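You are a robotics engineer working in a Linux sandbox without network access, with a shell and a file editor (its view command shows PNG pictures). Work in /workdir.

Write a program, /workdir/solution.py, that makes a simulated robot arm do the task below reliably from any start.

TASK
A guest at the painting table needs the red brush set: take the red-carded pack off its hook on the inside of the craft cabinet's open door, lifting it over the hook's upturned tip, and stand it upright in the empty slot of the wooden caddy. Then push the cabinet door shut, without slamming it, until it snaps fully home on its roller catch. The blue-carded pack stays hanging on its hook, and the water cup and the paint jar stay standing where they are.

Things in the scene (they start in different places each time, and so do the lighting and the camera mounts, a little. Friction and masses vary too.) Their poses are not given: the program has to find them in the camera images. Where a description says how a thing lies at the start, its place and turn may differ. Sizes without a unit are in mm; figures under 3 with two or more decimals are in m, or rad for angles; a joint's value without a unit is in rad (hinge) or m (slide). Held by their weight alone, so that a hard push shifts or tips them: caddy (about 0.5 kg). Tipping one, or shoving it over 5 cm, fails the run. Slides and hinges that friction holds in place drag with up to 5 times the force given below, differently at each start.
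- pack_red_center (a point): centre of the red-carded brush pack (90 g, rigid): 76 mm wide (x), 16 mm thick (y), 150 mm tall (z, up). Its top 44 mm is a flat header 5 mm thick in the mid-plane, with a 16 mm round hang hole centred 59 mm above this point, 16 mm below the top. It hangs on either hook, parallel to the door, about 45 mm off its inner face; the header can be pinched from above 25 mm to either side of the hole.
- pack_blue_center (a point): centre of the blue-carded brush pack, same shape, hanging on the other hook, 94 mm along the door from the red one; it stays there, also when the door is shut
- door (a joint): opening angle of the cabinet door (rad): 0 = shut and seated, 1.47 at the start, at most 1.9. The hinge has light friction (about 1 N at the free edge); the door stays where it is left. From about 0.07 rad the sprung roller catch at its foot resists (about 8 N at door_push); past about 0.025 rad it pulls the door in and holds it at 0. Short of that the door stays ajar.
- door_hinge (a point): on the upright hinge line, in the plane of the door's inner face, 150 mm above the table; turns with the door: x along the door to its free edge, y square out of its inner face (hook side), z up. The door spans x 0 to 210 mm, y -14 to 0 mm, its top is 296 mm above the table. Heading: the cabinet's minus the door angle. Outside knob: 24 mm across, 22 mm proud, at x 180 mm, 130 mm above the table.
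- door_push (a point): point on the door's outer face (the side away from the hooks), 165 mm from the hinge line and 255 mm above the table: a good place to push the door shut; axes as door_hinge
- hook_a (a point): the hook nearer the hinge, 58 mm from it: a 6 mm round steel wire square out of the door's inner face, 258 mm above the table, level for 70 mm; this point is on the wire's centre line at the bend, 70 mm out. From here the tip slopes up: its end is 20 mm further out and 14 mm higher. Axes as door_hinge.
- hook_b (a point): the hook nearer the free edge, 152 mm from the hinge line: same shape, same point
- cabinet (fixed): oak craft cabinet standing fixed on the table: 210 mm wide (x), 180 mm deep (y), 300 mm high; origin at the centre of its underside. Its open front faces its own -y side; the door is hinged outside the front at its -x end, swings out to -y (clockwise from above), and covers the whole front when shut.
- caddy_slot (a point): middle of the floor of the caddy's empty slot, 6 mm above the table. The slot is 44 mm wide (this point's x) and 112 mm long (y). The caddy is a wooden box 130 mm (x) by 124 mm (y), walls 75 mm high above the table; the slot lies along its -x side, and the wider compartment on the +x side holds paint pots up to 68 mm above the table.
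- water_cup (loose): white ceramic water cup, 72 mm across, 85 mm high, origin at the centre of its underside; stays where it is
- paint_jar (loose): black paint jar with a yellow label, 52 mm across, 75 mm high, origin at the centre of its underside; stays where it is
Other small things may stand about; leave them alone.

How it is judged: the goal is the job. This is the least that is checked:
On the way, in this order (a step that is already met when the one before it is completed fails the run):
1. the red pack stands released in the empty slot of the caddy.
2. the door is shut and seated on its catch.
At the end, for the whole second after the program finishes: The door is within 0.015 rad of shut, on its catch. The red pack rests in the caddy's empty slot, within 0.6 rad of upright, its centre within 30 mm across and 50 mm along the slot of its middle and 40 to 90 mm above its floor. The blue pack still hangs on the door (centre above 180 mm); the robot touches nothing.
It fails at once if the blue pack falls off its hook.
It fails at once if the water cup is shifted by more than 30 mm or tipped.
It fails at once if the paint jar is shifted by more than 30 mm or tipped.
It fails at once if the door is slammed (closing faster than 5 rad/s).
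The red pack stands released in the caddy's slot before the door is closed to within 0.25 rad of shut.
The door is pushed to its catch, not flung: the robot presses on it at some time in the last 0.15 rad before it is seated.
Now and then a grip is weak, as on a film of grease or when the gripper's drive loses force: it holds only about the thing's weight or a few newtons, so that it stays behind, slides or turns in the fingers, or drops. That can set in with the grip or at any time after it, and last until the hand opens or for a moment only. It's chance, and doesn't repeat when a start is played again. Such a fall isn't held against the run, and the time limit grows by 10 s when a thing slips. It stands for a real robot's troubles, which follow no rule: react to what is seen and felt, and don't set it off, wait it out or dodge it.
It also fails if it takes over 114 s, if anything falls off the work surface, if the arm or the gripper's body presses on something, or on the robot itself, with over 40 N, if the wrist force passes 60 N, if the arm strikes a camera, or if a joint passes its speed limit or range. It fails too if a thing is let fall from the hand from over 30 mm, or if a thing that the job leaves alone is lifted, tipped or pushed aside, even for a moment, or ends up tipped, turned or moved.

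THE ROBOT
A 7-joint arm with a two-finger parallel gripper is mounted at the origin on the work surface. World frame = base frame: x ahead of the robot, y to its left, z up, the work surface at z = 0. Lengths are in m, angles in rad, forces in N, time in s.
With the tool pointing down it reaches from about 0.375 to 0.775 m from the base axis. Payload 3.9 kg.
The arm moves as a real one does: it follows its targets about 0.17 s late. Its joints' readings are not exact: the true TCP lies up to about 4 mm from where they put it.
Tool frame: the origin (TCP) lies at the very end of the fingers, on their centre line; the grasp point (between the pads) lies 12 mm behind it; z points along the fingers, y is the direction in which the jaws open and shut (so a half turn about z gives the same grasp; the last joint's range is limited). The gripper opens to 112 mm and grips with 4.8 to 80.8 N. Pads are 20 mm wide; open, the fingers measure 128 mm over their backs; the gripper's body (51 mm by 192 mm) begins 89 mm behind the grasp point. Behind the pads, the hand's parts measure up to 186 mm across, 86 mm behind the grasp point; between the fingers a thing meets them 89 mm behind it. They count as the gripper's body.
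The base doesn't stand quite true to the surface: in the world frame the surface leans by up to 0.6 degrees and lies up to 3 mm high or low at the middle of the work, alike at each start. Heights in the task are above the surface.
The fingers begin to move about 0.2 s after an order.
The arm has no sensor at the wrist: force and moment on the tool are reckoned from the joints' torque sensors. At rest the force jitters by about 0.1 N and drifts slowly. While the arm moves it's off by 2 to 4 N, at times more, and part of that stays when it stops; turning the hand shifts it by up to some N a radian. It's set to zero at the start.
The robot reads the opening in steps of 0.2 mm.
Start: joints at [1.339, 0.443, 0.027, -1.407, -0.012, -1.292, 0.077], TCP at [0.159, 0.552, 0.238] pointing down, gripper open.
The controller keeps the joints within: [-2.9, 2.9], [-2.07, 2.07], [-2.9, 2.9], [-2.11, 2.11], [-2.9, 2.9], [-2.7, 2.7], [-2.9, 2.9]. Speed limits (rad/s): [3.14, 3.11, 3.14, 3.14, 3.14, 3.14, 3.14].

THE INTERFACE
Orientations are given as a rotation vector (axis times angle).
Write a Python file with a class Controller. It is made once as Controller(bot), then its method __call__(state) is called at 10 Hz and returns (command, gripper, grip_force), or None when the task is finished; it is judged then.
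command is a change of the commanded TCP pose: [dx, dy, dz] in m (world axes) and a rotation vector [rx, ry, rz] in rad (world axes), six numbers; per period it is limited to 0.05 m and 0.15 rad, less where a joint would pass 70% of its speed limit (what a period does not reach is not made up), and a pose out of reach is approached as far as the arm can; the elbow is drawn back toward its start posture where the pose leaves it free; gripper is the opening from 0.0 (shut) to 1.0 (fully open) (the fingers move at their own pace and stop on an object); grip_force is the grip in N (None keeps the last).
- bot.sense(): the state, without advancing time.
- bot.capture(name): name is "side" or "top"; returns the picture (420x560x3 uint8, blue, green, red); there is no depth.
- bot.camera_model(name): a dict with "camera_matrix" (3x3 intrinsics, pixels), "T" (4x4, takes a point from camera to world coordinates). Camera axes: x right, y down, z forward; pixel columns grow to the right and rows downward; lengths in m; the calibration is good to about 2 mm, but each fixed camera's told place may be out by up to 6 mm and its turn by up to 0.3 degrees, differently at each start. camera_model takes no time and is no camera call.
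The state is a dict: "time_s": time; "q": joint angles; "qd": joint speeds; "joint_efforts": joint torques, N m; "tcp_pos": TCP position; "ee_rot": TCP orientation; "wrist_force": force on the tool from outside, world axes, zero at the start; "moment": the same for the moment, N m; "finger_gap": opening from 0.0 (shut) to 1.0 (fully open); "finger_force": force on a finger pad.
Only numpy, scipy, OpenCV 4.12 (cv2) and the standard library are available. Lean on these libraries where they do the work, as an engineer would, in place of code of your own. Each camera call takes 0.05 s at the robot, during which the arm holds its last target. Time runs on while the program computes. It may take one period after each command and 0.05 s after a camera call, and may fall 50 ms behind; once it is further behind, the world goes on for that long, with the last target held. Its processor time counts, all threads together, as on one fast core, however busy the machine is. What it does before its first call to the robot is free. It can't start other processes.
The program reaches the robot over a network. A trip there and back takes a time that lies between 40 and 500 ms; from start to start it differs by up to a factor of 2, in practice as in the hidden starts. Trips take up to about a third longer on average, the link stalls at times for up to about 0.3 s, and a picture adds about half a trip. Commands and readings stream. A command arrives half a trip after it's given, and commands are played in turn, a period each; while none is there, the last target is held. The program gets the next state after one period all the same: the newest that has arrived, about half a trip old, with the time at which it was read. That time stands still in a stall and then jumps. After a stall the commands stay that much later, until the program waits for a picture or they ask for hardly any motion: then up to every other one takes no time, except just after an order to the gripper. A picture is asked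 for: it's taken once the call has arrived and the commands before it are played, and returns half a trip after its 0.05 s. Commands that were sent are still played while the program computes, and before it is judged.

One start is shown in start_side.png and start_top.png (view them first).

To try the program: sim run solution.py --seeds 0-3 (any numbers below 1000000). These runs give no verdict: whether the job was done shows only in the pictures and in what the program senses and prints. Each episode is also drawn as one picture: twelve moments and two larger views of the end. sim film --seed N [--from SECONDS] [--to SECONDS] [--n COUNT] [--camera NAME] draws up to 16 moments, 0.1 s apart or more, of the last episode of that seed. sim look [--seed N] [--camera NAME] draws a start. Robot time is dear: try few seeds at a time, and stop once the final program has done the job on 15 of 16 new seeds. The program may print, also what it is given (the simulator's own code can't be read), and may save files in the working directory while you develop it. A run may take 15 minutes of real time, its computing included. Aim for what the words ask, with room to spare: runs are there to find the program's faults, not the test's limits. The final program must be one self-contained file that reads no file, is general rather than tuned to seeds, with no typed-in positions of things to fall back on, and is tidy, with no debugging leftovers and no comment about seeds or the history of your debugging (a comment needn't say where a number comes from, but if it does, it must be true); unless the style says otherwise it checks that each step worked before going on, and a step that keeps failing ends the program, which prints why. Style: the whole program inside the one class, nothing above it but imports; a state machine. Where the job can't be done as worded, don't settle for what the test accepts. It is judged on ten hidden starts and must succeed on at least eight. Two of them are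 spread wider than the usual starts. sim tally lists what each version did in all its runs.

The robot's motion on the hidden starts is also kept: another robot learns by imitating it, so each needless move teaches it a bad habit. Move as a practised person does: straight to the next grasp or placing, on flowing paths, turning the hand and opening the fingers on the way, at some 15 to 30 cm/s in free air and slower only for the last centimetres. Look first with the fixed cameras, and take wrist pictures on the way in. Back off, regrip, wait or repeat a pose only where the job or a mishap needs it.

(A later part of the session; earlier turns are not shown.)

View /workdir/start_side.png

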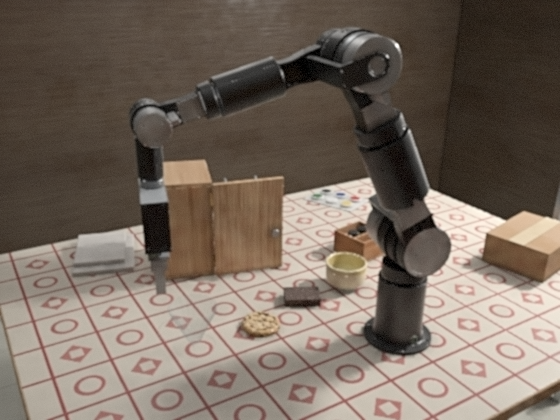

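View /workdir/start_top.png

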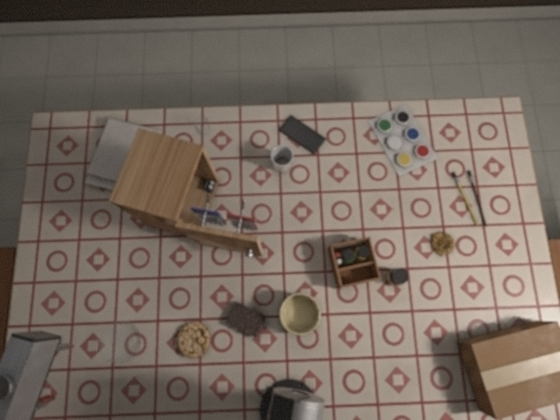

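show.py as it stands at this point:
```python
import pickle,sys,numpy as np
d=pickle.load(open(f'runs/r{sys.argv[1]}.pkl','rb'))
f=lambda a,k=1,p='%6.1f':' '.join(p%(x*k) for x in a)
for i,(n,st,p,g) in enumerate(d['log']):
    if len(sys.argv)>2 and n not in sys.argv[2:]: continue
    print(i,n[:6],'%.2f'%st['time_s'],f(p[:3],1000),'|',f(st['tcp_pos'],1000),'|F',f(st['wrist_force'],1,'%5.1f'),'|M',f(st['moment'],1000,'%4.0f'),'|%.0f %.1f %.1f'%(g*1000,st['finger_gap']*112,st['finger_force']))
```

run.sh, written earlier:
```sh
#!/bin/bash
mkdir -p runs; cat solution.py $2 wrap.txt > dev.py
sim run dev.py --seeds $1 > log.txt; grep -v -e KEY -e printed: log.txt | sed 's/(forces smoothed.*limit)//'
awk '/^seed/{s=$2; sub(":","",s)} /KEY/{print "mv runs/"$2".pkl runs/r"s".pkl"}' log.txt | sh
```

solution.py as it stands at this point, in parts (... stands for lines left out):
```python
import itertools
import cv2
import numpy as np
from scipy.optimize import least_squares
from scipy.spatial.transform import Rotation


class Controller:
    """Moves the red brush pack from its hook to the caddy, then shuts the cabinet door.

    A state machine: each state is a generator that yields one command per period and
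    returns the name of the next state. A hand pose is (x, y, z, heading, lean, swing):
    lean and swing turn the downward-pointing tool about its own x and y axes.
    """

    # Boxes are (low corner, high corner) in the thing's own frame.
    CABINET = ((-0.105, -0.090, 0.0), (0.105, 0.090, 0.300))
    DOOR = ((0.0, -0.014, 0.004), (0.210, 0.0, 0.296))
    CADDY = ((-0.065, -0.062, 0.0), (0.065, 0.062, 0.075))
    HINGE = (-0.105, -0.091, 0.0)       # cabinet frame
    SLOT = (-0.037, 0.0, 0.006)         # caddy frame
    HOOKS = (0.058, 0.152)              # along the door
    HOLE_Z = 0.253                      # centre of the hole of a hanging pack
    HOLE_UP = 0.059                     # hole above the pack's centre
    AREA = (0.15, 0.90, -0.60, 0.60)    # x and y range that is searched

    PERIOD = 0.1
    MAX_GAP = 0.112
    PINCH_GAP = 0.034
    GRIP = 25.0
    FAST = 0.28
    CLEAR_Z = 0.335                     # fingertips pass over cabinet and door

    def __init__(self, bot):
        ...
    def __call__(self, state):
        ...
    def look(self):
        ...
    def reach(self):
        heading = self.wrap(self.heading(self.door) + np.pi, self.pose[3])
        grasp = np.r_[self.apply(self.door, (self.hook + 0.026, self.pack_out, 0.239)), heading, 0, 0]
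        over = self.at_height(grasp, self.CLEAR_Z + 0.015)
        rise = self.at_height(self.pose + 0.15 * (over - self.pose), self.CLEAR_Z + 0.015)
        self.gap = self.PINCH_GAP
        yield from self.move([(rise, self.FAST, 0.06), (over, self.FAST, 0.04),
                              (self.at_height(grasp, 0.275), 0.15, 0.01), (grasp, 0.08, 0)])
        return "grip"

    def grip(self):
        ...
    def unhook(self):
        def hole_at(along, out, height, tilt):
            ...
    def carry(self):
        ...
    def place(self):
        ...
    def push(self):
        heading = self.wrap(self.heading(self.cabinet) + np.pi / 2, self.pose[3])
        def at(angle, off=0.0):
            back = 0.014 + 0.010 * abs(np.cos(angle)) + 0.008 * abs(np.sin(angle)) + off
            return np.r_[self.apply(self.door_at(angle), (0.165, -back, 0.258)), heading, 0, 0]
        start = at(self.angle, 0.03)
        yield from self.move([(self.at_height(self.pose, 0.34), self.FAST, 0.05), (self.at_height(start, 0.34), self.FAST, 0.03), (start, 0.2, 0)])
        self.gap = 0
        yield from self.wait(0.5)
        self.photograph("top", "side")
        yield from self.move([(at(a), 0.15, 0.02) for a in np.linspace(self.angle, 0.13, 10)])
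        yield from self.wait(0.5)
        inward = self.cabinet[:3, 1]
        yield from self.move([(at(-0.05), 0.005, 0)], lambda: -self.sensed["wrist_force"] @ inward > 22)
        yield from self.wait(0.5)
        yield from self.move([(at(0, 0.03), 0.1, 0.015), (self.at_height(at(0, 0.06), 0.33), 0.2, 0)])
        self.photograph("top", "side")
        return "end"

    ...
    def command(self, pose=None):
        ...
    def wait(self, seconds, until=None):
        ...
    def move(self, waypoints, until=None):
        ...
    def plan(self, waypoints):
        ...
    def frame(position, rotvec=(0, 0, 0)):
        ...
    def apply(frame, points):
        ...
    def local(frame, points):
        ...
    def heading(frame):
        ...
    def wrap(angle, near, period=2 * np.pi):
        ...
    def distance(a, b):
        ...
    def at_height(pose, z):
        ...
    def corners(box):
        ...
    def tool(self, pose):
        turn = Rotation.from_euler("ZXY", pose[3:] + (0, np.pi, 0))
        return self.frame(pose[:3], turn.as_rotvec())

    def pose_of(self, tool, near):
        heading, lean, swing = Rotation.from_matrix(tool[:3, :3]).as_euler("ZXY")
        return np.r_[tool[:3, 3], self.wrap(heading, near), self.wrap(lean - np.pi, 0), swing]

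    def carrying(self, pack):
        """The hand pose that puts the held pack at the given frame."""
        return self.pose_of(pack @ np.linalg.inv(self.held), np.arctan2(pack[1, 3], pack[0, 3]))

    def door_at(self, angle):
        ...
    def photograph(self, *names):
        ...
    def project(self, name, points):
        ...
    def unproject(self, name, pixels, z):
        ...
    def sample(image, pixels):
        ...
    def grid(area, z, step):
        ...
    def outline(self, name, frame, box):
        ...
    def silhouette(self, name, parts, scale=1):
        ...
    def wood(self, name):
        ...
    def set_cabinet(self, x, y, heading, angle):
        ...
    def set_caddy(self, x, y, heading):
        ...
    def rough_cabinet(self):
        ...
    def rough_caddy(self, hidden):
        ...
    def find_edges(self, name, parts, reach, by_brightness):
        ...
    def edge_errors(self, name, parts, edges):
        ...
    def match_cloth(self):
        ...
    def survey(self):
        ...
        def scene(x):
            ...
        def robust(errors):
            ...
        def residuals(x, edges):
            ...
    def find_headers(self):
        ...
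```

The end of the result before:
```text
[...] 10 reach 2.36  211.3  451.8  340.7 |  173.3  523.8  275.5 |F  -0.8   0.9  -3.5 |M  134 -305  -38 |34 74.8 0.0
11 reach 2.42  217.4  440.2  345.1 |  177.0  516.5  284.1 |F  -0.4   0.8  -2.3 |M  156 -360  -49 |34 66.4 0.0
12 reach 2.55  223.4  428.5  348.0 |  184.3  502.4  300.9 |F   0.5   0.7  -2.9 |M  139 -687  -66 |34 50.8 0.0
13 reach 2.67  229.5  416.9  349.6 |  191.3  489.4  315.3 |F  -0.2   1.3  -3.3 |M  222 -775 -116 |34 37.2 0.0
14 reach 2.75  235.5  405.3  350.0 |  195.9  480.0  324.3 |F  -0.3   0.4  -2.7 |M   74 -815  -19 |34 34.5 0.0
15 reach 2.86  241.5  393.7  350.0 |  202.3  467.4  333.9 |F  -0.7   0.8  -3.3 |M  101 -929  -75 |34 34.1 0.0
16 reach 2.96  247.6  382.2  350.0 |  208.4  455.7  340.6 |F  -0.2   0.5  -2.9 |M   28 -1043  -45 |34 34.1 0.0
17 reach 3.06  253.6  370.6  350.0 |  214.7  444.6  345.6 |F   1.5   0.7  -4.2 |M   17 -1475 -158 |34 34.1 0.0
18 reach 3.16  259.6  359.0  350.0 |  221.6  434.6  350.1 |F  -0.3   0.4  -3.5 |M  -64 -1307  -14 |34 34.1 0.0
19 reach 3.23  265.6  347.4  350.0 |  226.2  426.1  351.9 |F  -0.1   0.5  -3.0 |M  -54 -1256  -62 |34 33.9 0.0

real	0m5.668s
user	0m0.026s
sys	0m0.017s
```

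```bash
cd /workdir; python3 - <<'E'
s=open('solution.py').read()
s=s.replace("""        turn = Rotation.from_euler("ZXY", pose[3:] + (0, np.pi, 0))
        return self.frame(pose[:3], turn.as_rotvec())""","""        return self.frame(pose[:3], Rotation.from_euler("ZXY", pose[3:]).as_rotvec()) @ self.DOWN""")
s=s.replace("""Rotation.from_matrix(tool[:3, :3]).as_euler""","""Rotation.from_matrix((tool @ self.DOWN)[:3, :3]).as_euler""").replace("self.wrap(lean - np.pi, 0), swing","lean, swing")
s=s.replace("    PERIOD = 0.1\n","    DOWN = np.diag((1.0, -1.0, -1.0, 1.0))\n    PERIOD = 0.1\n")
s=s.replace("np.arctan2(pack[1, 3], pack[0, 3]))","self.pose[3])")
open('solution.py','w').write(s)
import numpy as np,solution
c=object.__new__(solution.Controller); T=c.frame((.1,.5,.2),(2.5097,1.8883,-.0018)); p=c.pose_of(T,0); print(p,abs(c.tool(p)-T).max()); assert abs(p[4:]).max()<.01
E
[ $? = 0 ] && bash run.sh 0 && python3 show.py 0
```

```text
[1.00000000e-01 5.00000000e-01 2.00000000e-01 1.29007155e+00
 1.11721490e-05 1.42602822e-03] 3.3306690738754696e-16
seed 0: ran (36.06 s, 0.38 s of it while the program computed)
  peaks : {'wrist_N': 41.57, 'joint_speed': 0.27}
    look@0.0 reach@1.5 grip@5.3 unhook@8.2 carry@10.6 place@12.3 push@18.5 end@33.4
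seed 0 drawn, picture: /workdir/pics/film_32_0.png
1 run
0 look 0.00  159.2  552.1  237.8 |  159.2  552.1  237.8 |F   0.0   0.0   0.0 |M   -3   -2   -5 |112 112.0 0.0
1 reach 1.47  160.4  549.7  240.7 |  159.2  552.1  237.8 |F   0.1  -0.0   0.0 |M   -9    2   -3 |34 112.0 0.0
2 reach 1.54  163.4  543.9  247.8 |  159.2  552.1  237.8 |F   0.1  -0.1  -0.0 |M  -14  -16    7 |34 112.0 0.0
3 reach 1.67  168.8  533.7  260.2 |  159.2  552.1  237.8 |F   0.1  -0.0  -0.0 |M  -10  -27   -3 |34 112.0 0.0
4 reach 1.77  176.2  519.4  277.6 |  159.2  552.1  237.8 |F   0.1  -0.0  -0.1 |M    8  -23    5 |34 112.0 0.0
5 reach 1.84  184.8  502.8  297.8 |  159.2  552.2  237.8 |F   0.1  -0.0  -0.1 |M    8  -28    8 |34 112.0 0.0
6 reach 1.94  193.8  485.6  317.4 |  159.2  552.1  237.9 |F   0.2   0.1  -0.6 |M   13  -42   12 |34 112.0 0.0
7 reach 2.06  204.1  465.7  333.3 |  159.2  551.0  241.1 |F  -0.6   1.1  -2.5 |M   91   10  -18 |34 110.0 0.0
8 reach 2.14  215.8  443.2  344.1 |  160.9  547.1  247.1 |F  -1.4   2.1  -3.6 |M  253   71  -37 |34 101.4 0.0
9 reach 2.26  228.3  419.3  349.3 |  167.4  535.9  261.0 |F  -2.1   1.5  -1.9 |M  180  287  -11 |34 87.2 0.0
10 reach 2.36  241.0  394.8  350.0 |  175.1  522.4  276.8 |F  -1.5   1.4  -2.8 |M  137  142   -8 |34 74.8 0.0
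11 reach 2.42  253.7  370.4  350.0 |  180.6  511.8  288.4 |F  -1.2   1.3  -1.2 |M  180  159  -21 |34 66.4 0.0
12 reach 2.55  266.4  345.9  350.0 |  191.2  489.6  310.6 |F  -0.8   1.3  -1.4 |M  183   64  -40 |34 50.8 0.0
13 reach 2.67  279.1  321.5  350.0 |  203.0  469.3  330.2 |F  -1.6   2.5  -0.8 |M  349  204  -39 |34 37.2 0.0
14 reach 2.75  291.8  297.0  350.0 |  212.3  452.9  340.8 |F  -1.7   1.6   0.0 |M  218  249   -5 |34 34.5 0.0
15 reach 2.86  304.5  272.6  350.0 |  225.4  428.0  348.6 |F  -2.2   2.0  -0.3 |M  303  344  -32 |34 34.1 0.0
16 reach 2.96  317.2  248.1  350.0 |  237.8  403.7  351.6 |F  -1.6   1.7   0.1 |M  241  271  -20 |34 34.1 0.0
17 reach 3.06  329.9  223.7  350.0 |  249.6  379.0  352.5 |F   0.1   2.0  -1.0 |M  321  -70  -94 |34 34.1 0.0
18 reach 3.16  342.7  199.2  350.0 |  261.1  354.6  352.7 |F  -1.7   1.5  -0.7 |M  245  224  -19 |34 34.1 0.0
19 reach 3.23  355.4  174.8  350.0 |  270.5  336.6  352.7 |F  -1.4   1.6  -0.5 |M  267  235  -37 |34 34.1 0.0
20 reach 3.37  368.1  150.3  350.0 |  287.2  304.2  352.7 |F  -2.3   0.6  -0.7 |M   89  351   32 |34 34.1 0.0
21 reach 3.47  380.8  125.8  350.0 |  299.8  279.8  352.7 |F  -3.0   3.0   0.2 |M  508  527  -75 |34 34.1 0.0
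22 reach 3.56  393.5  101.4  350.0 |  311.4  257.5  352.7 |F  -2.0   1.1  -0.8 |M  170  317   -5 |34 34.1 0.0
23 reach 3.67  406.2   76.9  350.0 |  325.0  231.2  352.6 |F  -2.8   2.2   0.1 |M  381  488  -37 |34 34.1 0.0
24 reach 3.74  418.9   52.5  350.0 |  334.4  212.9  352.6 |F  -3.2   2.4  -0.8 |M  414  503  -51 |34 34.1 0.0
25 reach 3.87  431.6   28.0  350.0 |  349.6  182.2  352.8 |F  -2.6   2.2  -0.9 |M  341  425  -23 |34 34.1 0.0
26 reach 3.97  444.4    3.6  350.0 |  360.3  156.8  352.9 |F  -2.9   1.7  -1.1 |M  292  418  -53 |34 34.1 0.0
27 reach 4.07  457.1  -20.9  350.0 |  372.4  132.4  353.2 |F  -2.9   2.0  -0.4 |M  327  466  -41 |34 34.1 0.0
28 reach 4.13  469.0  -43.7  347.6 |  380.9  116.5  353.3 |F  -2.3   1.3  -0.5 |M  234  357  -29 |34 34.1 0.0
29 reach 4.27  476.4  -58.1  336.0 |  398.1   84.6  353.4 |F  -2.8   1.6  -1.2 |M  233  415  -19 |34 34.1 0.0
30 reach 4.36  479.0  -63.1  319.4 |  410.2   62.6  353.5 |F  -3.1   1.3  -1.3 |M  194  484  -13 |34 34.1 0.0
31 reach 4.45  479.2  -63.4  304.4 |  422.6   40.6  353.7 |F  -2.2   1.2  -0.8 |M  180  370   -5 |34 34.1 0.0
32 reach 4.53  479.2  -63.4  289.6 |  433.1   20.4  353.8 |F  -2.9   1.7  -0.2 |M  282  507  -16 |34 34.1 0.0
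33 reach 4.67  479.2  -63.4  275.8 |  449.9  -11.8  353.8 |F  -3.3   2.5  -1.1 |M  419  522  -67 |34 34.1 0.0
34 reach 4.77  479.2  -63.4  265.9 |  460.2  -36.0  351.2 |F  -2.4   1.1   0.4 |M  241  445  -27 |34 34.1 0.0
35 reach 4.87  479.2  -63.4  258.0 |  467.3  -54.2  342.8 |F  -3.8  -0.3  -0.4 |M   44  634  -12 |34 34.1 0.0
36 reach 4.97  479.2  -63.4  250.2 |  474.1  -62.9  331.1 |F  -3.1  -0.0   0.9 |M   78  615   27 |34 34.1 0.0
37 reach 5.07  479.2  -63.4  242.4 |  475.7  -65.7  316.3 |F  -2.2   0.0   1.0 |M   42  445   20 |34 34.1 0.0
38 reach 5.16  479.2  -63.4  239.0 |  476.3  -66.3  303.0 |F  -3.6  -0.1   1.2 |M   21  688   53 |34 34.1 0.0
39 grip 5.27  479.2  -63.4  239.0 |  476.6  -66.3  288.4 |F  -2.3   0.0   1.0 |M   23  465   22 |34 34.1 0.0
40 grip 5.36  479.2  -63.4  239.0 |  477.2  -65.8  277.6 |F  -2.9   0.3   1.4 |M   94  552    5 |34 34.1 0.0
41 grip 5.44  479.2  -63.4  239.0 |  478.1  -64.6  268.2 |F  -2.5  -1.1   1.1 |M -178  478   80 |34 34.1 0.0
42 grip 5.56  479.2  -63.4  239.0 |  478.8  -63.2  256.3 |F  -2.9   0.5   0.7 |M   94  546   14 |34 34.1 0.0
43 grip 5.67  479.2  -63.4  239.0 |  479.0  -62.3  247.0 |F  -1.7  -0.0   0.7 |M   10  335   16 |34 34.1 0.0
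44 grip 5.77  479.2  -63.4  239.0 |  479.0  -62.5  242.0 |F  -2.6   0.7   0.7 |M  139  504  -12 |34 34.1 0.0
45 grip 5.87  479.2  -63.4  239.0 |  479.1  -62.8  240.0 |F  -2.2   1.2   0.9 |M  209  431  -21 |0 34.1 0.0
46 grip 7.13  479.2  -63.4  239.0 |  479.3  -63.0  239.6 |F  -2.7   1.2  -0.8 |M  205  421  -15 |0 34.1 0.0
47 grip 7.25  479.2  -63.4  239.0 |  479.3  -63.0  239.6 |F  -2.7   1.2  -0.9 |M  214  417  -18 |0 34.1 0.0
48 grip 7.33  479.2  -63.4  239.0 |  479.3  -63.0  239.6 |F  -2.6   1.2  -0.8 |M  188  405  -20 |0 34.1 0.0
49 grip 7.45  479.2  -63.4  239.0 |  479.3  -63.0  239.6 |F  -2.6   1.1  -0.8 |M  185  398  -22 |0 34.1 0.0
50 grip 7.53  479.2  -63.4  239.0 |  479.4  -62.9  239.7 |F  -2.4   1.5  -0.8 |M  243  367  -29 |0 34.1 0.0
51 grip 7.65  479.2  -63.4  239.0 |  479.2  -63.1  239.6 |F  -2.0   1.5  -0.8 |M  264  304  -54 |0 31.3 0.0
52 grip 7.74  479.2  -63.4  239.0 |  479.2  -63.0  239.6 |F  -1.9   1.7  -0.9 |M  268  276  -57 |0 21.5 0.0
53 grip 7.85  479.2  -63.4  239.0 |  479.4  -63.1  239.6 |F  -1.8   1.5  -0.7 |M  240  278  -47 |0 8.2 0.0
54 grip 7.95  479.2  -63.4  239.0 |  479.5  -63.1  239.7 |F  -1.6   1.2  -0.9 |M  195  252  -30 |0 4.8 25.0
55 grip 8.05  479.2  -63.4  239.0 |  479.5  -63.1  239.7 |F  -1.5   1.3  -1.1 |M  206  213  -42 |0 4.8 25.0
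56 grip 8.15  479.2  -63.4  239.0 |  479.4  -63.1  239.6 |F  -1.5   1.3  -0.9 |M  202  209  -44 |0 4.8 25.0
57 unhook 8.22  480.8  -63.4  240.7 |  479.4  -63.1  239.7 |F  -1.6   1.1  -0.8 |M  198  229  -31 |0 4.8 25.0
58 unhook 8.34  483.0  -63.4  242.8 |  479.4  -63.1  239.6 |F  -1.7   1.0  -0.6 |M  162  241  -27 |0 4.8 25.0
59 unhook 8.43  486.4  -63.3  243.9 |  479.3  -63.1  239.6 |F  -1.7   1.0  -0.6 |M  167  257  -39 |0 4.8 25.0
60 unhook 8.54  490.4  -63.3  244.0 |  479.3  -63.1  239.6 |F  -1.6   1.1  -0.6 |M  190  221  -49 |0 4.8 25.0
61 unhook 8.65  494.4  -63.2  244.1 |  479.2  -63.1  239.6 |F  -1.6   1.0  -0.6 |M  152  245  -40 |0 4.8 25.0
62 unhook 8.74  498.4  -63.2  244.3 |  479.5  -63.1  239.7 |F  -2.1   1.1  -1.8 |M  151  327  -11 |0 4.8 25.0
63 unhook 8.82  502.4  -63.2  244.4 |  480.4  -63.0  240.4 |F  -2.6   1.1  -2.5 |M  155  408  -13 |0 4.8 25.0
64 unhook 8.94  506.4  -63.1  244.5 |  483.0  -63.0  242.4 |F  -4.0   0.3  -2.2 |M    0  711   45 |0 4.8 25.0
65 unhook 9.05  510.4  -63.1  244.6 |  486.3  -63.3  243.7 |F  -4.6  -0.1  -2.9 |M  -61  811   60 |0 4.8 25.0
66 unhook 9.12  514.4  -63.1  245.2 |  488.6  -63.8  244.2 |F  -4.2   0.2  -2.1 |M    3  790   50 |0 4.8 25.0
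67 unhook 9.24  517.9  -63.0  247.0 |  493.3  -64.9  244.8 |F  -4.2   0.8  -1.4 |M  102  898   36 |0 4.8 25.0
68 unhook 9.34  521.2  -63.0  249.3 |  497.2  -65.9  245.1 |F  -2.7   1.2  -1.8 |M  172  697   18 |0 4.8 25.0
69 unhook 9.45  524.5  -63.0  251.6 |  501.5  -66.3  245.2 |F  -4.4   0.4  -2.0 |M   39 1050   55 |0 4.8 25.0
70 unhook 9.53  527.8  -62.9  253.9 |  504.5  -66.4  245.3 |F  -3.3   0.1  -2.2 |M  -13  916   50 |0 4.8 25.0
71 unhook 9.62  531.0  -62.9  256.2 |  508.2  -66.0  245.4 |F  -3.8  -0.2  -1.9 |M  -75 1045   52 |0 4.8 25.0
72 unhook 9.74  534.3  -62.9  258.5 |  512.7  -65.6  246.3 |F  -3.8  -0.1  -2.4 |M  -70 1082   55 |0 4.8 25.0
73 unhook 9.84  537.6  -62.8  260.8 |  516.3  -65.1  247.8 |F  -2.8   0.1  -1.0 |M   -5  952   51 |0 4.8 25.0
74 unhook 9.95  540.9  -62.8  263.1 |  517.7  -64.7  248.5 |F  -4.1  -0.6  -2.2 |M -151 1154   36 |0 4.8 25.0
75 unhook 10.05  544.1  -62.8  265.4 |  522.9  -64.8  253.4 |F  -3.6   1.4  -2.2 |M  204 1102   64 |0 4.8 25.0
76 unhook 10.14  547.9  -63.0  267.7 |  527.0  -63.6  256.6 |F  -2.6   0.6  -2.0 |M   81  931   37 |0 4.8 25.0
77 unhook 10.23  555.6  -66.4  269.6 |  530.2  -61.3  257.8 |F  -3.1  -0.6  -2.7 |M -191 1047   54 |0 4.8 25.0
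78 unhook 10.35  563.7  -70.9  270.9 |  534.0  -60.6  259.4 |F  -3.8  -0.3  -2.1 |M -110 1157   62 |0 4.8 25.0
79 unhook 10.45  566.7  -72.5  271.4 |  537.2  -61.1  261.2 |F  -3.6   1.2  -2.8 |M  148 1122   65 |0 4.8 25.0
80 carry 10.55  567.0  -75.7  271.0 |  540.4  -61.5  263.2 |F  -4.0   0.9  -2.5 |M  104 1201   63 |0 4.8 25.0
81 carry 10.65  567.7  -85.0  269.9 |  543.5  -61.6  265.3 |F  -3.2   0.1  -2.3 |M  -21 1029   52 |0 4.8 25.0
82 carry 10.74  569.0 -100.4  268.0 |  546.5  -62.0  267.4 |F  -4.3   1.2  -2.5 |M  141 1183   69 |0 4.8 25.0
83 carry 10.82  570.7 -122.2  265.3 |  551.2  -63.5  269.7 |F  -4.3   0.8  -1.5 |M   89 1169   59 |0 4.8 25.0
84 carry 10.94  570.2 -148.2  261.4 |  560.1  -66.9  271.5 |F  -3.3   1.0  -2.7 |M  111 1029   63 |0 4.8 25.0
85 carry 11.05  565.5 -173.7  256.5 |  565.4  -70.1  271.2 |F  -2.8   1.1  -2.0 |M  112  928   54 |0 4.8 25.0
86 carry 11.14  556.9 -198.2  250.9 |  566.6  -73.5  271.1 |F  -3.9   1.8  -1.8 |M  240 1028   54 |0 4.8 25.0
87 carry 11.25  545.6 -221.3  244.8 |  567.3  -81.5  271.3 |F  -3.6   2.4  -1.8 |M  338  909   64 |0 4.8 25.0
88 carry 11.34  534.1 -244.4  238.7 |  568.6  -92.9  270.6 |F  -3.7   3.7  -1.9 |M  553  873   24 |0 4.8 25.0
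89 carry 11.45  522.6 -267.2  232.6 |  570.5 -112.7  268.4 |F  -1.7   2.4  -1.6 |M  349  491   -5 |0 4.8 25.0
90 carry 11.55  513.0 -286.3  227.5 |  571.1 -136.2  264.3 |F  -1.2   2.5  -1.8 |M  373  373  -17 |0 4.8 25.0
91 carry 11.65  506.2 -299.9  223.9 |  568.2 -161.4  258.6 |F   0.1   1.2  -1.0 |M  202  129  -38 |0 4.8 25.0
92 carry 11.73  502.6 -307.1  222.0 |  563.1 -181.5  253.5 |F  -0.1   0.8  -1.2 |M  125  124  -22 |0 4.8 25.0
93 carry 11.85  500.7 -310.8  221.0 |  553.2 -208.3  247.4 |F  -0.1   1.7  -2.3 |M  248   18  -43 |0 4.8 25.0
94 carry 11.93  500.7 -310.8  221.0 |  545.0 -226.6  245.1 |F   0.1   2.0  -0.7 |M  342   -2  -78 |0 4.8 25.0
95 carry 12.05  500.7 -310.8  221.0 |  530.9 -255.5  238.6 |F  -0.3   1.4  -1.7 |M  244   49  -72 |0 4.8 25.0
96 carry 12.14  500.7 -310.8  221.0 |  521.4 -274.2  233.7 |F   0.2   0.5  -1.8 |M   91  -65  -58 |0 4.8 25.0
97 carry 12.25  500.7 -310.8  221.0 |  512.6 -291.5  228.8 |F  -0.7   1.7  -1.0 |M  298  136  -71 |0 4.8 25.0
98 place 12.34  500.7 -310.8  217.1 |  506.9 -301.2  225.4 |F  -0.1   1.4  -0.6 |M  274   49  -80 |0 4.8 25.0
99 place 13.64  500.7 -310.8  207.4 |  500.8 -310.5  221.6 |F  -0.7  -0.0  -2.0 |M  -60  102   28 |0 4.8 25.0
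100 place 13.75  500.7 -310.8  195.5 |  500.8 -310.5  221.6 |F  -0.7   0.0  -2.0 |M  -49   84   14 |0 4.8 25.0
101 place 13.86  500.7 -310.8  183.5 |  500.8 -310.5  221.6 |F  -0.7   0.0  -2.0 |M  -32  102   23 |0 4.8 25.0
102 place 13.96  500.7 -310.8  171.5 |  500.8 -310.5  221.6 |F  -0.8   0.1  -1.9 |M  -23  120   23 |0 4.8 25.0
103 place 14.06  500.7 -310.8  159.5 |  501.0 -310.7  220.6 |F  -0.7   0.8  -1.3 |M   91  110  -18 |0 4.8 25.0
104 place 14.16  500.7 -310.8  147.6 |  501.2 -310.7  217.2 |F  -0.3   0.4  -0.5 |M   54   97   -1 |0 4.8 25.0
105 place 14.26  500.7 -310.8  137.9 |  501.5 -310.8  211.8 |F  -0.7   0.7   0.6 |M  140  168  -27 |0 4.8 25.0
106 place 14.32  500.7 -310.8  134.0 |  501.5 -310.9  205.6 |F  -0.2  -0.1  -0.0 |M  -25   90    2 |0 4.8 25.0
107 place 14.44  500.7 -310.8  133.8 |  501.3 -310.7  191.0 |F   0.2  -0.1  -0.6 |M  -30    5    2 |0 4.8 25.0
108 place 14.55  500.7 -310.8  133.5 |  501.0 -310.6  176.8 |F  -1.0  -0.2  -0.7 |M  -40  209   30 |0 4.8 25.0
109 place 14.64  500.7 -310.8  133.2 |  501.0 -310.5  165.2 |F   0.1  -0.1  -1.2 |M  -36   -3    9 |0 4.8 25.0
110 place 14.75  500.7 -310.8  132.7 |  500.9 -310.5  152.2 |F  -0.1  -0.0  -1.0 |M  -14   32  -12 |0 4.8 25.0
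111 place 14.86  500.7 -310.8  132.2 |  500.6 -310.4  141.7 |F  -0.1  -0.1  -0.5 |M   -1   73    8 |0 4.8 25.0
112 place 14.94  500.7 -310.8  131.7 |  500.5 -310.3  137.0 |F   0.3   0.3  -1.1 |M   49  -25  -26 |0 4.8 25.0
113 place 15.03  500.7 -310.8  131.2 |  500.7 -310.4  135.0 |F  -0.3   0.3  -0.4 |M   64  114  -13 |0 4.8 25.0
114 place 15.16  500.7 -310.8  130.7 |  500.9 -310.6  134.2 |F  -1.0  -0.0  -0.0 |M   -4  229   30 |0 4.8 25.0
115 place 15.26  500.7 -310.8  130.2 |  500.8 -310.5  133.6 |F  -0.7  -0.1   0.3 |M   -3  188   19 |0 4.8 25.0
116 place 15.33  500.7 -310.8  129.7 |  500.8 -310.5  133.2 |F  -0.5  -0.1   0.2 |M  -15  156   27 |0 4.8 25.0
117 place 15.43  500.7 -310.8  129.2 |  500.8 -310.5  132.7 |F  -0.5  -0.4  -0.3 |M  -84  140   19 |0 4.8 25.0
118 place 15.55  500.7 -310.8  128.7 |  500.8 -310.5  132.0 |F  -0.8  -0.6  -0.4 |M  -88  179   42 |0 4.8 25.0
119 place 15.66  500.7 -310.8  128.2 |  500.7 -310.4  131.5 |F   0.3  -0.2  -0.6 |M  -51  -10    6 |0 4.8 25.0
120 place 15.74  500.7 -310.8  127.7 |  500.7 -310.4  131.0 |F   0.4   0.0  -0.3 |M    4  -28  -14 |0 4.8 25.0
121 place 15.86  500.7 -310.8  127.3 |  500.7 -310.4  130.5 |F  -0.2   0.2  -0.4 |M   21   84   -2 |0 4.8 25.0
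122 place 15.95  500.7 -310.8  126.8 |  500.7 -310.5  130.0 |F  -0.2   0.7  -0.5 |M   90   85  -12 |0 4.8 25.0
123 place 16.05  500.7 -310.8  126.3 |  500.7 -310.5  129.6 |F  -0.2   0.6  -0.4 |M  114   64  -19 |0 4.8 25.0
124 place 16.14  500.7 -310.8  125.8 |  500.7 -310.5  129.2 |F  -0.3   0.7  -0.4 |M  115   93  -23 |0 4.8 25.0
125 place 16.26  500.7 -310.8  125.3 |  500.8 -310.5  128.7 |F  -0.4   0.7  -0.0 |M  122  127    2 |0 4.8 25.0
126 place 16.36  500.7 -310.8  124.8 |  500.8 -310.5  128.2 |F  -0.8   0.5   0.1 |M   93  207   15 |0 4.8 25.0
127 place 16.40  500.7 -310.8  124.3 |  500.8 -310.5  128.1 |F  -0.8   0.4  -0.1 |M   74  198    4 |0 4.8 25.0
128 place 16.55  500.7 -310.8  123.8 |  500.8 -310.5  127.5 |F  -0.0   0.8  -0.3 |M  125   36  -41 |0 4.8 25.0
129 place 16.66  500.7 -310.8  123.3 |  500.8 -310.5  127.0 |F  -0.3   0.9  -0.4 |M  147   95  -19 |0 4.8 25.0
130 place 16.73  500.7 -310.8  122.8 |  500.9 -310.5  126.8 |F  -0.4   0.9  -0.6 |M  136  103  -17 |0 4.8 25.0
131 place 16.84  500.7 -310.8  122.3 |  500.9 -310.5  126.4 |F  -0.2   0.8  -0.6 |M  131   78  -15 |0 4.8 25.0
132 place 16.96  500.7 -310.8  121.8 |  500.9 -310.8  126.2 |F  -0.7  -0.1   2.9 |M   94  133    9 |0 4.8 25.0
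< truncated lines 141-156 >
...22.7 |F   0.7  -1.3   1.0 |M -202  -77   39 |34 31.4 0.0
149 push 18.65  500.7 -310.8  153.4 |  501.0 -310.5  122.6 |F   0.4  -1.0   0.6 |M -151  -37   22 |34 33.8 0.0
150 push 18.76  500.7 -310.8  177.8 |  501.1 -310.4  122.6 |F   0.1  -1.0   0.4 |M -149   -2   24 |34 33.9 0.0
151 push 18.83  500.7 -310.8  205.7 |  501.1 -310.4  122.5 |F   0.1  -0.7   0.5 |M -121  -10   25 |34 34.1 0.0
152 push 18.94  500.7 -310.8  233.6 |  500.7 -310.4  122.2 |F   1.1  -1.5   0.4 |M -227 -154   18 |34 34.1 0.0
153 push 19.06  500.7 -310.8  261.6 |  500.0 -310.0  122.3 |F   2.0  -1.7  -1.0 |M -269 -340   18 |34 34.1 0.0
154 push 19.15  500.7 -310.8  289.6 |  498.1 -309.0  126.9 |F   0.4   0.0  -3.1 |M  -59 -164   -5 |34 34.1 0.0
155 push 19.26  498.7 -306.4  316.1 |  499.2 -309.6  142.5 |F   0.3   0.1  -2.9 |M  -33 -155  -13 |34 34.1 0.0
156 push 19.36  492.6 -292.8  333.0 |  499.8 -309.9  163.3 |F  -1.1  -1.1  -3.5 |M -277   66   81 |34 34.1 0.0
157 push 19.45  482.4 -269.8  339.9 |  500.2 -310.1  186.2 |F   0.5   0.6  -1.8 |M   53 -152  -28 |34 34.1 0.0
158 push 19.56  471.0 -244.2  340.0 |  500.6 -310.3  215.7 |F   1.1   0.9  -1.7 |M  117 -252  -68 |34 34.1 0.0
159 push 19.66  459.6 -218.7  340.0 |  500.9 -310.4  243.7 |F  -1.0   1.1  -1.9 |M  121   86  -17 |34 34.1 0.0
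160 push 19.76  448.2 -193.1  340.0 |  500.9 -310.3  271.5 |F   0.1  -0.6  -1.9 |M -134  -92    2 |34 34.1 0.0
161 push 19.86  436.8 -167.6  340.0 |  499.7 -307.8  297.8 |F   0.7   0.0  -1.4 |M  -37 -145   -3 |34 34.1 0.0
162 push 19.96  425.4 -142.0  340.0 |  494.2 -301.4  318.3 |F   0.1  -1.3  -1.2 |M -153  -88  -11 |34 34.1 0.0
163 push 20.06  414.0 -116.5  340.0 |  487.9 -286.7  333.3 |F   1.2  -1.2  -0.1 |M -150 -211  -21 |34 34.1 0.0
164 push 20.16  402.7  -91.0  340.0 |  476.4 -263.6  339.3 |F   0.4  -1.8  -0.4 |M -321 -126   55 |34 34.1 0.0
165 push 20.23  392.8  -68.8  338.8 |  468.6 -246.9  340.8 |F  -0.4  -1.3  -0.8 |M -235   -9   65 |34 34.1 0.0
166 push 20.36  386.8  -55.4  328.7 |  453.5 -213.9  342.1 |F  -0.5  -2.1  -1.4 |M -372    6  108 |34 34.1 0.0
167 push 20.43  385.0  -51.3  309.4 |  445.2 -194.8  342.3 |F   0.6  -1.4  -0.8 |M -242 -154   39 |34 34.1 0.0
168 push 20.54  385.0  -51.3  289.4 |  433.3 -166.8  342.4 |F  -0.0  -0.5  -0.8 |M  -78  -38   30 |34 34.1 0.0
169 push 20.66  385.0  -51.3  272.0 |  420.4 -136.8  342.5 |F   0.3  -0.6  -0.3 |M  -98  -67   12 |34 34.1 0.0
170 push 20.76  385.0  -51.3  261.6 |  409.4 -111.4  342.5 |F  -1.6  -0.8   0.4 |M -129  291   69 |34 34.1 0.0
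171 push 20.85  385.0  -51.3  258.0 |  400.3  -89.8  341.7 |F  -1.1  -0.2   0.5 |M  -83  151   53 |34 34.1 0.0
172 push 20.95  385.0  -51.3  258.0 |  392.7  -71.6  336.3 |F  -1.1   0.7   1.3 |M   42  155   20 |0 34.1 0.0
173 push 21.06  385.0  -51.3  258.0 |  388.3  -60.6  321.9 |F  -2.6   0.0   1.2 |M  -15  441   69 |0 34.1 0.0
174 push 21.15  385.0  -51.3  258.0 |  387.2  -55.4  306.9 |F  -1.6   0.6   1.8 |M   71  339   38 |0 34.1 0.0
175 push 21.24  385.0  -51.3  258.0 |  386.7  -53.6  291.8 |F  -1.7   0.4   1.1 |M   78  365   22 |0 34.1 0.0
176 push 21.35  385.0  -51.3  258.0 |  386.2  -53.3  276.4 |F  -1.6   0.0   1.4 |M   50  368   19 |0 34.1 0.0
177 push 21.43  388.4  -51.3  258.0 |  386.0  -53.2  269.2 |F  -0.7   1.7  -0.2 |M  297  145  -57 |0 34.1 0.0
178 push 22.78  398.6  -51.2  258.0 |  384.6  -51.0  258.2 |F  -1.2   0.7   0.7 |M  141  242  -10 |0 0.5 0.0
179 push 22.88  413.2  -51.2  258.0 |  384.6  -51.0  258.2 |F  -1.2   0.8   0.7 |M  154  248  -13 |0 0.5 0.0
180 push 22.94  428.0  -51.9  258.0 |  384.6  -51.0  258.2 |F  -1.2   0.8   0.8 |M  148  251   -9 |0 0.5 0.0
181 push 23.06  442.8  -52.1  258.0 |  384.6  -51.0  258.2 |F  -1.3   0.7   0.8 |M  126  240   -5 |0 0.5 0.0
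182 push 23.18  457.5  -51.0  258.0 |  385.7  -51.0  258.3 |F  -2.3   1.1  -0.5 |M  163  358  -11 |0 0.5 0.0
183 push 23.25  472.1  -48.5  258.0 |  388.2  -51.0  258.6 |F  -3.8   0.8  -0.0 |M  143  606   16 |0 0.5 0.0
184 push 23.36  486.4  -44.8  258.0 |  397.0  -50.8  259.0 |F  -4.1   0.4  -0.7 |M   57  626   53 |0 0.5 0.0
185 push 23.48  500.3  -39.7  258.0 |  413.2  -51.1  258.9 |F -13.2   1.8   5.2 |M  255 2339   48 |0 0.5 4.0
186 push 23.57  513.7  -33.5  258.0 |  423.1  -51.5  258.7 |F -10.1  -2.9   6.4 |M -510 1795  113 |0 0.5 3.7
187 push 23.68  526.5  -26.1  258.0 |  439.6  -51.8  258.5 |F -11.6   4.9   4.1 |M 1020 2135  141 |0 0.5 3.2
188 push 23.77  538.6  -17.5  258.0 |  452.5  -51.0  258.0 |F -10.9   3.8   2.8 |M  785 2011  174 |0 0.5 3.2
189 push 23.88  549.9   -8.0  258.0 |  468.0  -48.3  257.7 |F -11.0   3.6   2.7 |M  754 2040  161 |0 0.5 3.2
190 push 23.97  560.2    2.6  258.0 |  479.8  -45.5  257.5 |F -12.4   3.1   0.1 |M  608 2221  181 |0 0.5 3.1
191 push 24.06  569.6   14.0  258.0 |  492.4  -41.7  257.4 |F -11.3   1.8  -0.2 |M  357 2073  174 |0 0.5 3.1
192 push 24.06  577.9   26.3  258.0 |  492.4  -41.7  257.4 |F -11.3   1.8  -0.2 |M  357 2073  174 |0 0.5 3.1
193 push 24.06  585.0   39.1  258.0 |  492.4  -41.7  257.4 |F -11.3   1.8  -0.2 |M  357 2073  174 |0 0.5 3.1
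194 push 24.35  589.5   48.3  258.0 |  530.3  -22.9  257.1 |F -10.0  -0.6   0.1 |M  -76 1939  140 |0 0.5 3.0
195 push 24.48  591.0   51.3  258.0 |  543.5  -13.2  256.7 |F  -9.6   0.1   1.4 |M  -66 1848  125 |0 0.5 2.6
196 push 24.57  591.0   51.3  258.0 |  547.7  -10.0  256.7 |F  -9.6  -0.0  -0.2 |M   13 1828   67 |0 0.5 2.4
197 push 24.68  591.0   51.3  258.0 |  554.4   -3.6  257.0 |F -11.5  -1.8  -1.8 |M -337 2174  114 |0 0.5 2.8
198 push 24.74  591.0   51.3  258.0 |  559.4    1.8  257.1 |F -11.8  -2.4  -1.6 |M -434 2212  134 |0 0.5 2.9
199 push 24.88  591.0   51.3  258.0 |  571.2   16.6  257.0 |F -11.3  -3.1  -0.3 |M -609 2137  143 |0 0.5 2.9
200 push 24.96  591.0   51.3  258.0 |  577.8   26.5  257.0 |F  -9.7  -3.8  -0.1 |M -744 1854  130 |0 0.5 2.9
201 push 25.07  591.1   51.6  258.0 |  585.1   39.1  256.8 |F  -8.9  -2.8  -0.2 |M -631 1687   80 |0 0.5 2.6
202 push 25.18  591.2   51.8  258.0 |  588.9   46.1  256.7 |F  -7.9  -3.1  -1.0 |M -684 1468   82 |0 0.5 2.3
203 push 25.28  591.2   52.0  258.0 |  590.0   48.8  256.7 |F  -8.0  -4.0  -0.4 |M -782 1514  124 |0 0.5 2.2
204 push 25.38  591.3   52.3  258.0 |  590.5   50.1  256.8 |F  -6.8  -3.9  -1.3 |M -780 1306   93 |0 0.5 2.2
205 push 25.47  591.4   52.5  258.0 |  590.8   50.9  256.8 |F  -6.2  -4.2  -1.5 |M -853 1188   77 |0 0.5 2.2
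206 push 25.57  591.4   52.8  258.0 |  591.0   51.6  256.8 |F  -5.6  -4.4  -1.6 |M -885 1089   93 |0 0.5 2.1
207 push 25.68  591.6   53.2  258.0 |  591.1   51.6  256.9 |F  -5.2  -4.2  -3.3 |M -843 1009   89 |0 0.5 1.9
208 push 25.77  591.7   53.7  258.0 |  591.3   51.6  257.2 |F  -5.0  -4.5  -3.4 |M -906 1004   72 |0 0.5 2.1
209 push 25.88  591.9   54.1  258.0 |  591.5   51.6  257.5 |F  -5.1  -4.5  -4.0 |M -927 1004   51 |0 0.5 2.2
210 push 25.98  592.0   54.6  258.0 |  591.7   51.8  257.9 |F  -4.7  -4.8  -3.7 |M -972  927   55 |0 0.5 2.2
211 push 26.08  592.1   55.1  258.0 |  591.9   51.9  258.3 |F  -3.8  -4.6  -3.9 |M -927  761   24 |0 0.5 2.2
212 push 26.18  592.3   55.5  258.0 |  591.9   51.9  258.6 |F  -3.7  -4.9  -4.3 |M -1017  733   38 |0 0.5 2.2
213 push 26.27  592.4   56.0  258.0 |  591.9   52.0  258.9 |F  -3.6  -5.4  -5.0 |M -1071  681   31 |0 0.5 2.3
214 push 26.37  592.6   56.5  258.0 |  592.1   52.6  259.2 |F  -3.1  -5.7  -5.3 |M -1161  571   44 |0 0.5 2.3
215 push 26.48  592.7   57.0  258.0 |  592.3   53.4  259.3 |F  -3.4  -5.9  -3.1 |M -1187  599   64 |0 0.5 2.3
216 push 26.57  592.8   57.4  258.0 |  592.5   53.9  259.3 |F  -3.1  -6.0  -1.8 |M -1201  557   73 |0 0.5 2.3
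217 push 26.68  593.0   57.9  258.0 |  592.7   54.5  259.2 |F  -3.0  -6.2  -1.2 |M -1235  479   78 |0 0.5 2.3
218 push 26.77  593.1   58.4  258.0 |  592.8   54.9  259.2 |F  -2.3  -6.7  -0.5 |M -1308  339   72 |0 0.5 2.3
219 push 26.87  593.3   58.9  258.0 |  592.9   55.4  259.2 |F  -2.2  -7.0   0.3 |M -1360  292   82 |0 0.5 2.4
220 push 26.92  593.4   59.3  258.0 |  593.0   55.6  259.2 |F  -2.1  -7.0   0.4 |M -1355  285   74 |0 0.5 2.4
221 push 26.92  593.6   59.8  258.0 |  593.0   55.6  259.2 |F  -2.1  -7.0   0.4 |M -1355  285   74 |0 0.5 2.4
222 push 27.14  593.7   60.3  258.0 |  593.4   56.7  259.2 |F  -1.5  -6.5   0.1 |M -1267  174   46 |0 0.5 2.4
223 push 27.27  593.8   60.8  258.0 |  593.5   57.3  259.2 |F  -1.1  -6.1   0.1 |M -1215  109   26 |0 0.5 2.4
224 push 27.38  594.0   61.2  258.0 |  593.7   57.8  259.2 |F  -0.9  -6.2   0.1 |M -1233   57   23 |0 0.5 2.4
225 push 27.48  594.1   61.7  258.0 |  593.8   58.2  259.2 |F  -1.1  -6.0   0.5 |M -1184  118   11 |0 0.5 2.4
226 push 27.58  594.3   62.2  258.0 |  594.0   58.6  259.2 |F  -1.2  -5.8   0.7 |M -1152  132    9 |0 0.5 2.4
227 push 27.68  594.4   62.6  258.0 |  594.1   59.1  259.2 |F  -1.4  -5.8   0.2 |M -1163  164    5 |0 0.5 2.4
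228 push 27.77  594.6   63.1  258.0 |  594.2   59.5  259.2 |F  -1.5  -6.1   0.3 |M -1220  191   25 |0 0.5 2.4
229 push 27.88  594.7   63.6  258.0 |  594.4   60.0  259.2 |F  -1.8  -5.7   0.6 |M -1145  249   20 |0 0.5 2.4
230 push 27.98  594.8   64.1  258.0 |  594.5   60.5  259.2 |F  -2.3  -6.0   0.6 |M -1187  306   23 |0 0.5 2.4
231 push 28.07  595.0   64.5  258.0 |  594.6   61.0  259.2 |F  -2.0  -5.8   0.8 |M -1165  292   38 |0 0.5 2.4
232 push 28.17  595.1   65.0  258.0 |  594.8   61.4  259.2 |F  -1.9  -5.5   0.9 |M -1106  254   15 |0 0.5 2.4
233 push 28.27  595.3   65.5  258.0 |  594.9   61.9  259.2 |F  -2.1  -5.9   0.9 |M -1167  285   40 |0 0.5 2.4
234 push 28.38  595.4   66.0  258.0 |  595.0   62.5  259.2 |F  -1.3  -5.9   1.3 |M -1150  161   23 |0 0.5 2.4
235 push 28.42  595.5   66.4  258.0 |  595.1   62.6  259.2 |F  -1.5  -5.7   1.3 |M -1135  169    9 |0 0.5 2.4
236 push 28.42  595.7   66.9  258.0 |  595.1   62.6  259.2 |F  -1.5  -5.7   1.3 |M -1135  169    9 |0 0.5 2.4
237 push 28.68  595.8   67.4  258.0 |  595.4   63.9  259.2 |F  -0.7  -5.4   1.6 |M -1054   39  -19 |0 0.5 2.4
238 push 28.78  596.0   67.9  258.0 |  595.6   64.4  259.2 |F  -0.7  -5.1   2.0 |M -1024   34  -19 |0 0.5 2.4
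239 push 28.86  596.1   68.3  258.0 |  595.6   64.5  259.2 |F  -1.1  -6.2   1.9 |M -1250  134  -31 |0 0.5 3.0
240 push 28.98  596.3   68.8  258.0 |  595.6   64.5  259.2 |F  -1.5  -7.2   2.1 |M -1443  198  -21 |0 0.5 3.4
241 push 29.07  596.4   69.3  258.0 |  595.6   64.5  259.2 |F  -1.7  -8.0   2.2 |M -1595  227  -44 |0 0.5 3.8
242 push 29.18  596.5   69.7  258.0 |  595.6   64.6  259.2 |F  -2.1  -9.2   2.4 |M -1836  305  -35 |0 0.5 4.3
243 push 29.27  596.7   70.2  258.0 |  595.6   64.7  259.2 |F  -2.2  -9.7   2.4 |M -1941  337  -28 |0 0.5 4.6
244 push 29.38  596.8   70.7  258.0 |  595.6   65.0  259.2 |F  -2.6 -10.1   2.4 |M -2012  382  -24 |0 0.5 4.7
245 push 29.47  597.0   71.2  258.0 |  595.7   65.3  259.2 |F  -2.4 -10.2   2.3 |M -2055  362  -37 |0 0.5 4.8
246 push 29.57  597.1   71.6  258.0 |  595.8   65.7  259.2 |F  -3.1 -10.1   2.6 |M -2015  499  -19 |0 0.5 4.8
247 push 29.68  597.3   72.1  258.0 |  596.0   66.2  259.2 |F  -2.8 -10.5   2.1 |M -2136  437  -18 |0 0.5 5.1
248 push 29.77  597.4   72.6  258.0 |  596.0   66.2  259.2 |F  -3.2 -11.5   2.3 |M -2308  489  -33 |0 0.5 5.5
249 push 29.88  597.5   73.1  258.0 |  596.0   66.3  259.2 |F  -3.5 -12.4   2.5 |M -2505  552  -63 |0 0.5 6.1
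250 push 29.96  597.7   73.5  258.0 |  596.0   66.4  259.2 |F  -3.8 -12.5   2.7 |M -2497  635  -41 |0 0.5 6.1
251 push 30.07  597.8   74.0  258.0 |  596.1   66.9  259.2 |F  -3.6 -12.9   2.7 |M -2573  591  -33 |0 0.5 6.1
252 push 30.15  598.0   74.5  258.0 |  596.2   67.3  259.2 |F  -3.6 -12.2   3.2 |M -2445  610  -47 |0 0.5 5.9
253 push 30.15  598.1   75.0  258.0 |  596.2   67.3  259.2 |F  -3.6 -12.2   3.2 |M -2445  610  -47 |0 0.5 5.9
254 push 30.38  598.2   75.4  258.0 |  596.6   68.8  259.2 |F  -3.3 -10.4   2.8 |M -2063  549  -32 |0 0.5 5.1
255 push 30.46  598.4   75.9  258.0 |  596.7   69.5  259.2 |F  -3.2  -9.8   3.0 |M -1954  557   -7 |0 0.5 4.6
256 push 30.58  598.5   76.4  258.0 |  597.0   70.4  259.2 |F  -3.5  -8.4   3.2 |M -1642  603   30 |0 0.5 3.8
257 push 30.67  598.7   76.8  258.0 |  597.2   71.5  259.2 |F  -2.4  -6.8   2.8 |M -1324  394   13 |0 0.5 3.1
258 push 30.74  598.8   77.3  258.0 |  597.4   72.4  259.2 |F  -2.2  -5.0   2.9 |M -966  337   -9 |0 0.5 2.3
259 push 30.87  599.0   77.8  258.0 |  597.6   73.9  259.1 |F  -0.8  -3.3   2.8 |M -607  135   51 |0 0.5 1.1
260 push 30.98  599.1   78.3  258.0 |  597.5   75.1  258.6 |F  -1.8  -1.5   0.9 |M -248  325   85 |0 0.5 0.2
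261 push 31.07  599.2   78.7  258.0 |  597.5   75.6  258.3 |F  -1.8  -1.4   0.3 |M -231  321   90 |0 0.5 0.0
262 push 31.18  599.4   79.2  258.0 |  597.9   76.1  258.3 |F  -1.5  -1.1   0.4 |M -178  283   76 |0 0.5 0.0
263 push 31.28  599.4   79.4  258.0 |  598.1   76.4  258.4 |F  -2.1  -2.2  -0.4 |M -409  366  100 |0 0.5 0.6
264 push 31.37  599.5   79.6  258.0 |  598.1   76.5  258.4 |F  -4.8  -4.3   1.2 |M -813  951  141 |0 0.5 1.7
265 push 31.48  599.6   79.9  258.0 |  598.1   76.5  258.4 |F  -5.0  -6.9   1.1 |M -1373  979  168 |0 0.5 3.1
266 push 31.57  599.7   80.1  258.0 |  598.1   76.5  258.4 |F  -5.4  -8.9   1.3 |M -1758 1062  167 |0 0.5 4.0
267 push 31.68  599.7   80.3  258.0 |  598.1   76.5  258.4 |F  -5.8  -9.8   1.5 |M -1947 1146  178 |0 0.5 4.5
268 push 31.77  599.8   80.6  258.0 |  598.1   76.5  258.4 |F  -6.2 -11.1   1.8 |M -2190 1210  183 |0 0.5 5.2
269 push 31.82  599.8   80.6  258.0 |  598.1   76.5  258.4 |F  -6.4 -11.6   1.9 |M -2296 1248  195 |0 0.5 5.5
270 push 31.82  599.8   80.6  258.0 |  598.1   76.5  258.4 |F  -6.4 -11.6   1.9 |M -2296 1248  195 |0 0.5 5.5
271 push 32.07  599.8   80.6  258.0 |  598.1   76.5  258.4 |F  -7.2 -15.2   2.3 |M -3005 1416  214 |0 0.5 7.3
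272 push 32.15  599.8   80.6  258.0 |  598.1   76.5  258.4 |F  -7.4 -16.1   2.6 |M -3183 1469  220 |0 0.5 7.8
273 push 32.28  599.8   80.6  258.0 |  598.0   76.5  258.4 |F  -7.7 -16.8   2.6 |M -3321 1517  233 |0 0.5 8.1
274 push 32.38  599.4   77.4  258.0 |  598.1   76.5  258.4 |F  -8.0 -17.4   2.8 |M -3458 1561  236 |0 0.5 8.6
275 push 32.48  598.2   68.9  258.0 |  598.1   76.5  258.4 |F  -8.2 -17.4   2.7 |M -3451 1606  246 |0 0.5 8.5
276 push 32.56  597.0   59.5  258.0 |  598.0   76.5  258.4 |F  -8.2 -16.6   2.5 |M -3297 1622  244 |0 0.5 8.1
277 push 32.68  595.6   49.4  259.4 |  598.0   76.5  258.4 |F  -8.4 -16.7   2.6 |M -3292 1638  247 |0 0.5 8.1
278 push 32.77  594.3   38.6  269.0 |  598.0   76.5  258.4 |F  -8.4 -16.6   2.8 |M -3274 1669  236 |0 0.5 8.1
279 push 32.88  593.5   31.3  286.4 |  598.0   76.5  258.4 |F  -8.6 -15.5   2.6 |M -3041 1690  230 |0 0.5 7.5
280 push 32.98  592.8   24.0  303.9 |  598.1   76.4  258.4 |F  -8.3 -12.0   2.4 |M -2344 1648  204 |0 0.5 5.8
281 push 33.05  592.1   18.0  318.4 |  598.1   76.4  258.4 |F  -6.7  -4.1   2.1 |M -829 1311  135 |0 0.5 2.2
282 push 33.17  591.7   14.4  327.1 |  599.3   72.8  256.9 |F  -1.1   2.5   0.0 |M  360  236  -38 |0 0.5 0.0
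283 push 33.27  591.6   13.2  330.0 |  597.4   61.3  256.5 |F  -1.3   2.4  -1.9 |M  393  170  -84 |0 0.5 0.0
284 end 33.38  591.6   13.2  330.0 |  595.3   46.5  263.2 |F  -2.0   1.7  -1.9 |M  316  299  -63 |0 0.5 0.0
```

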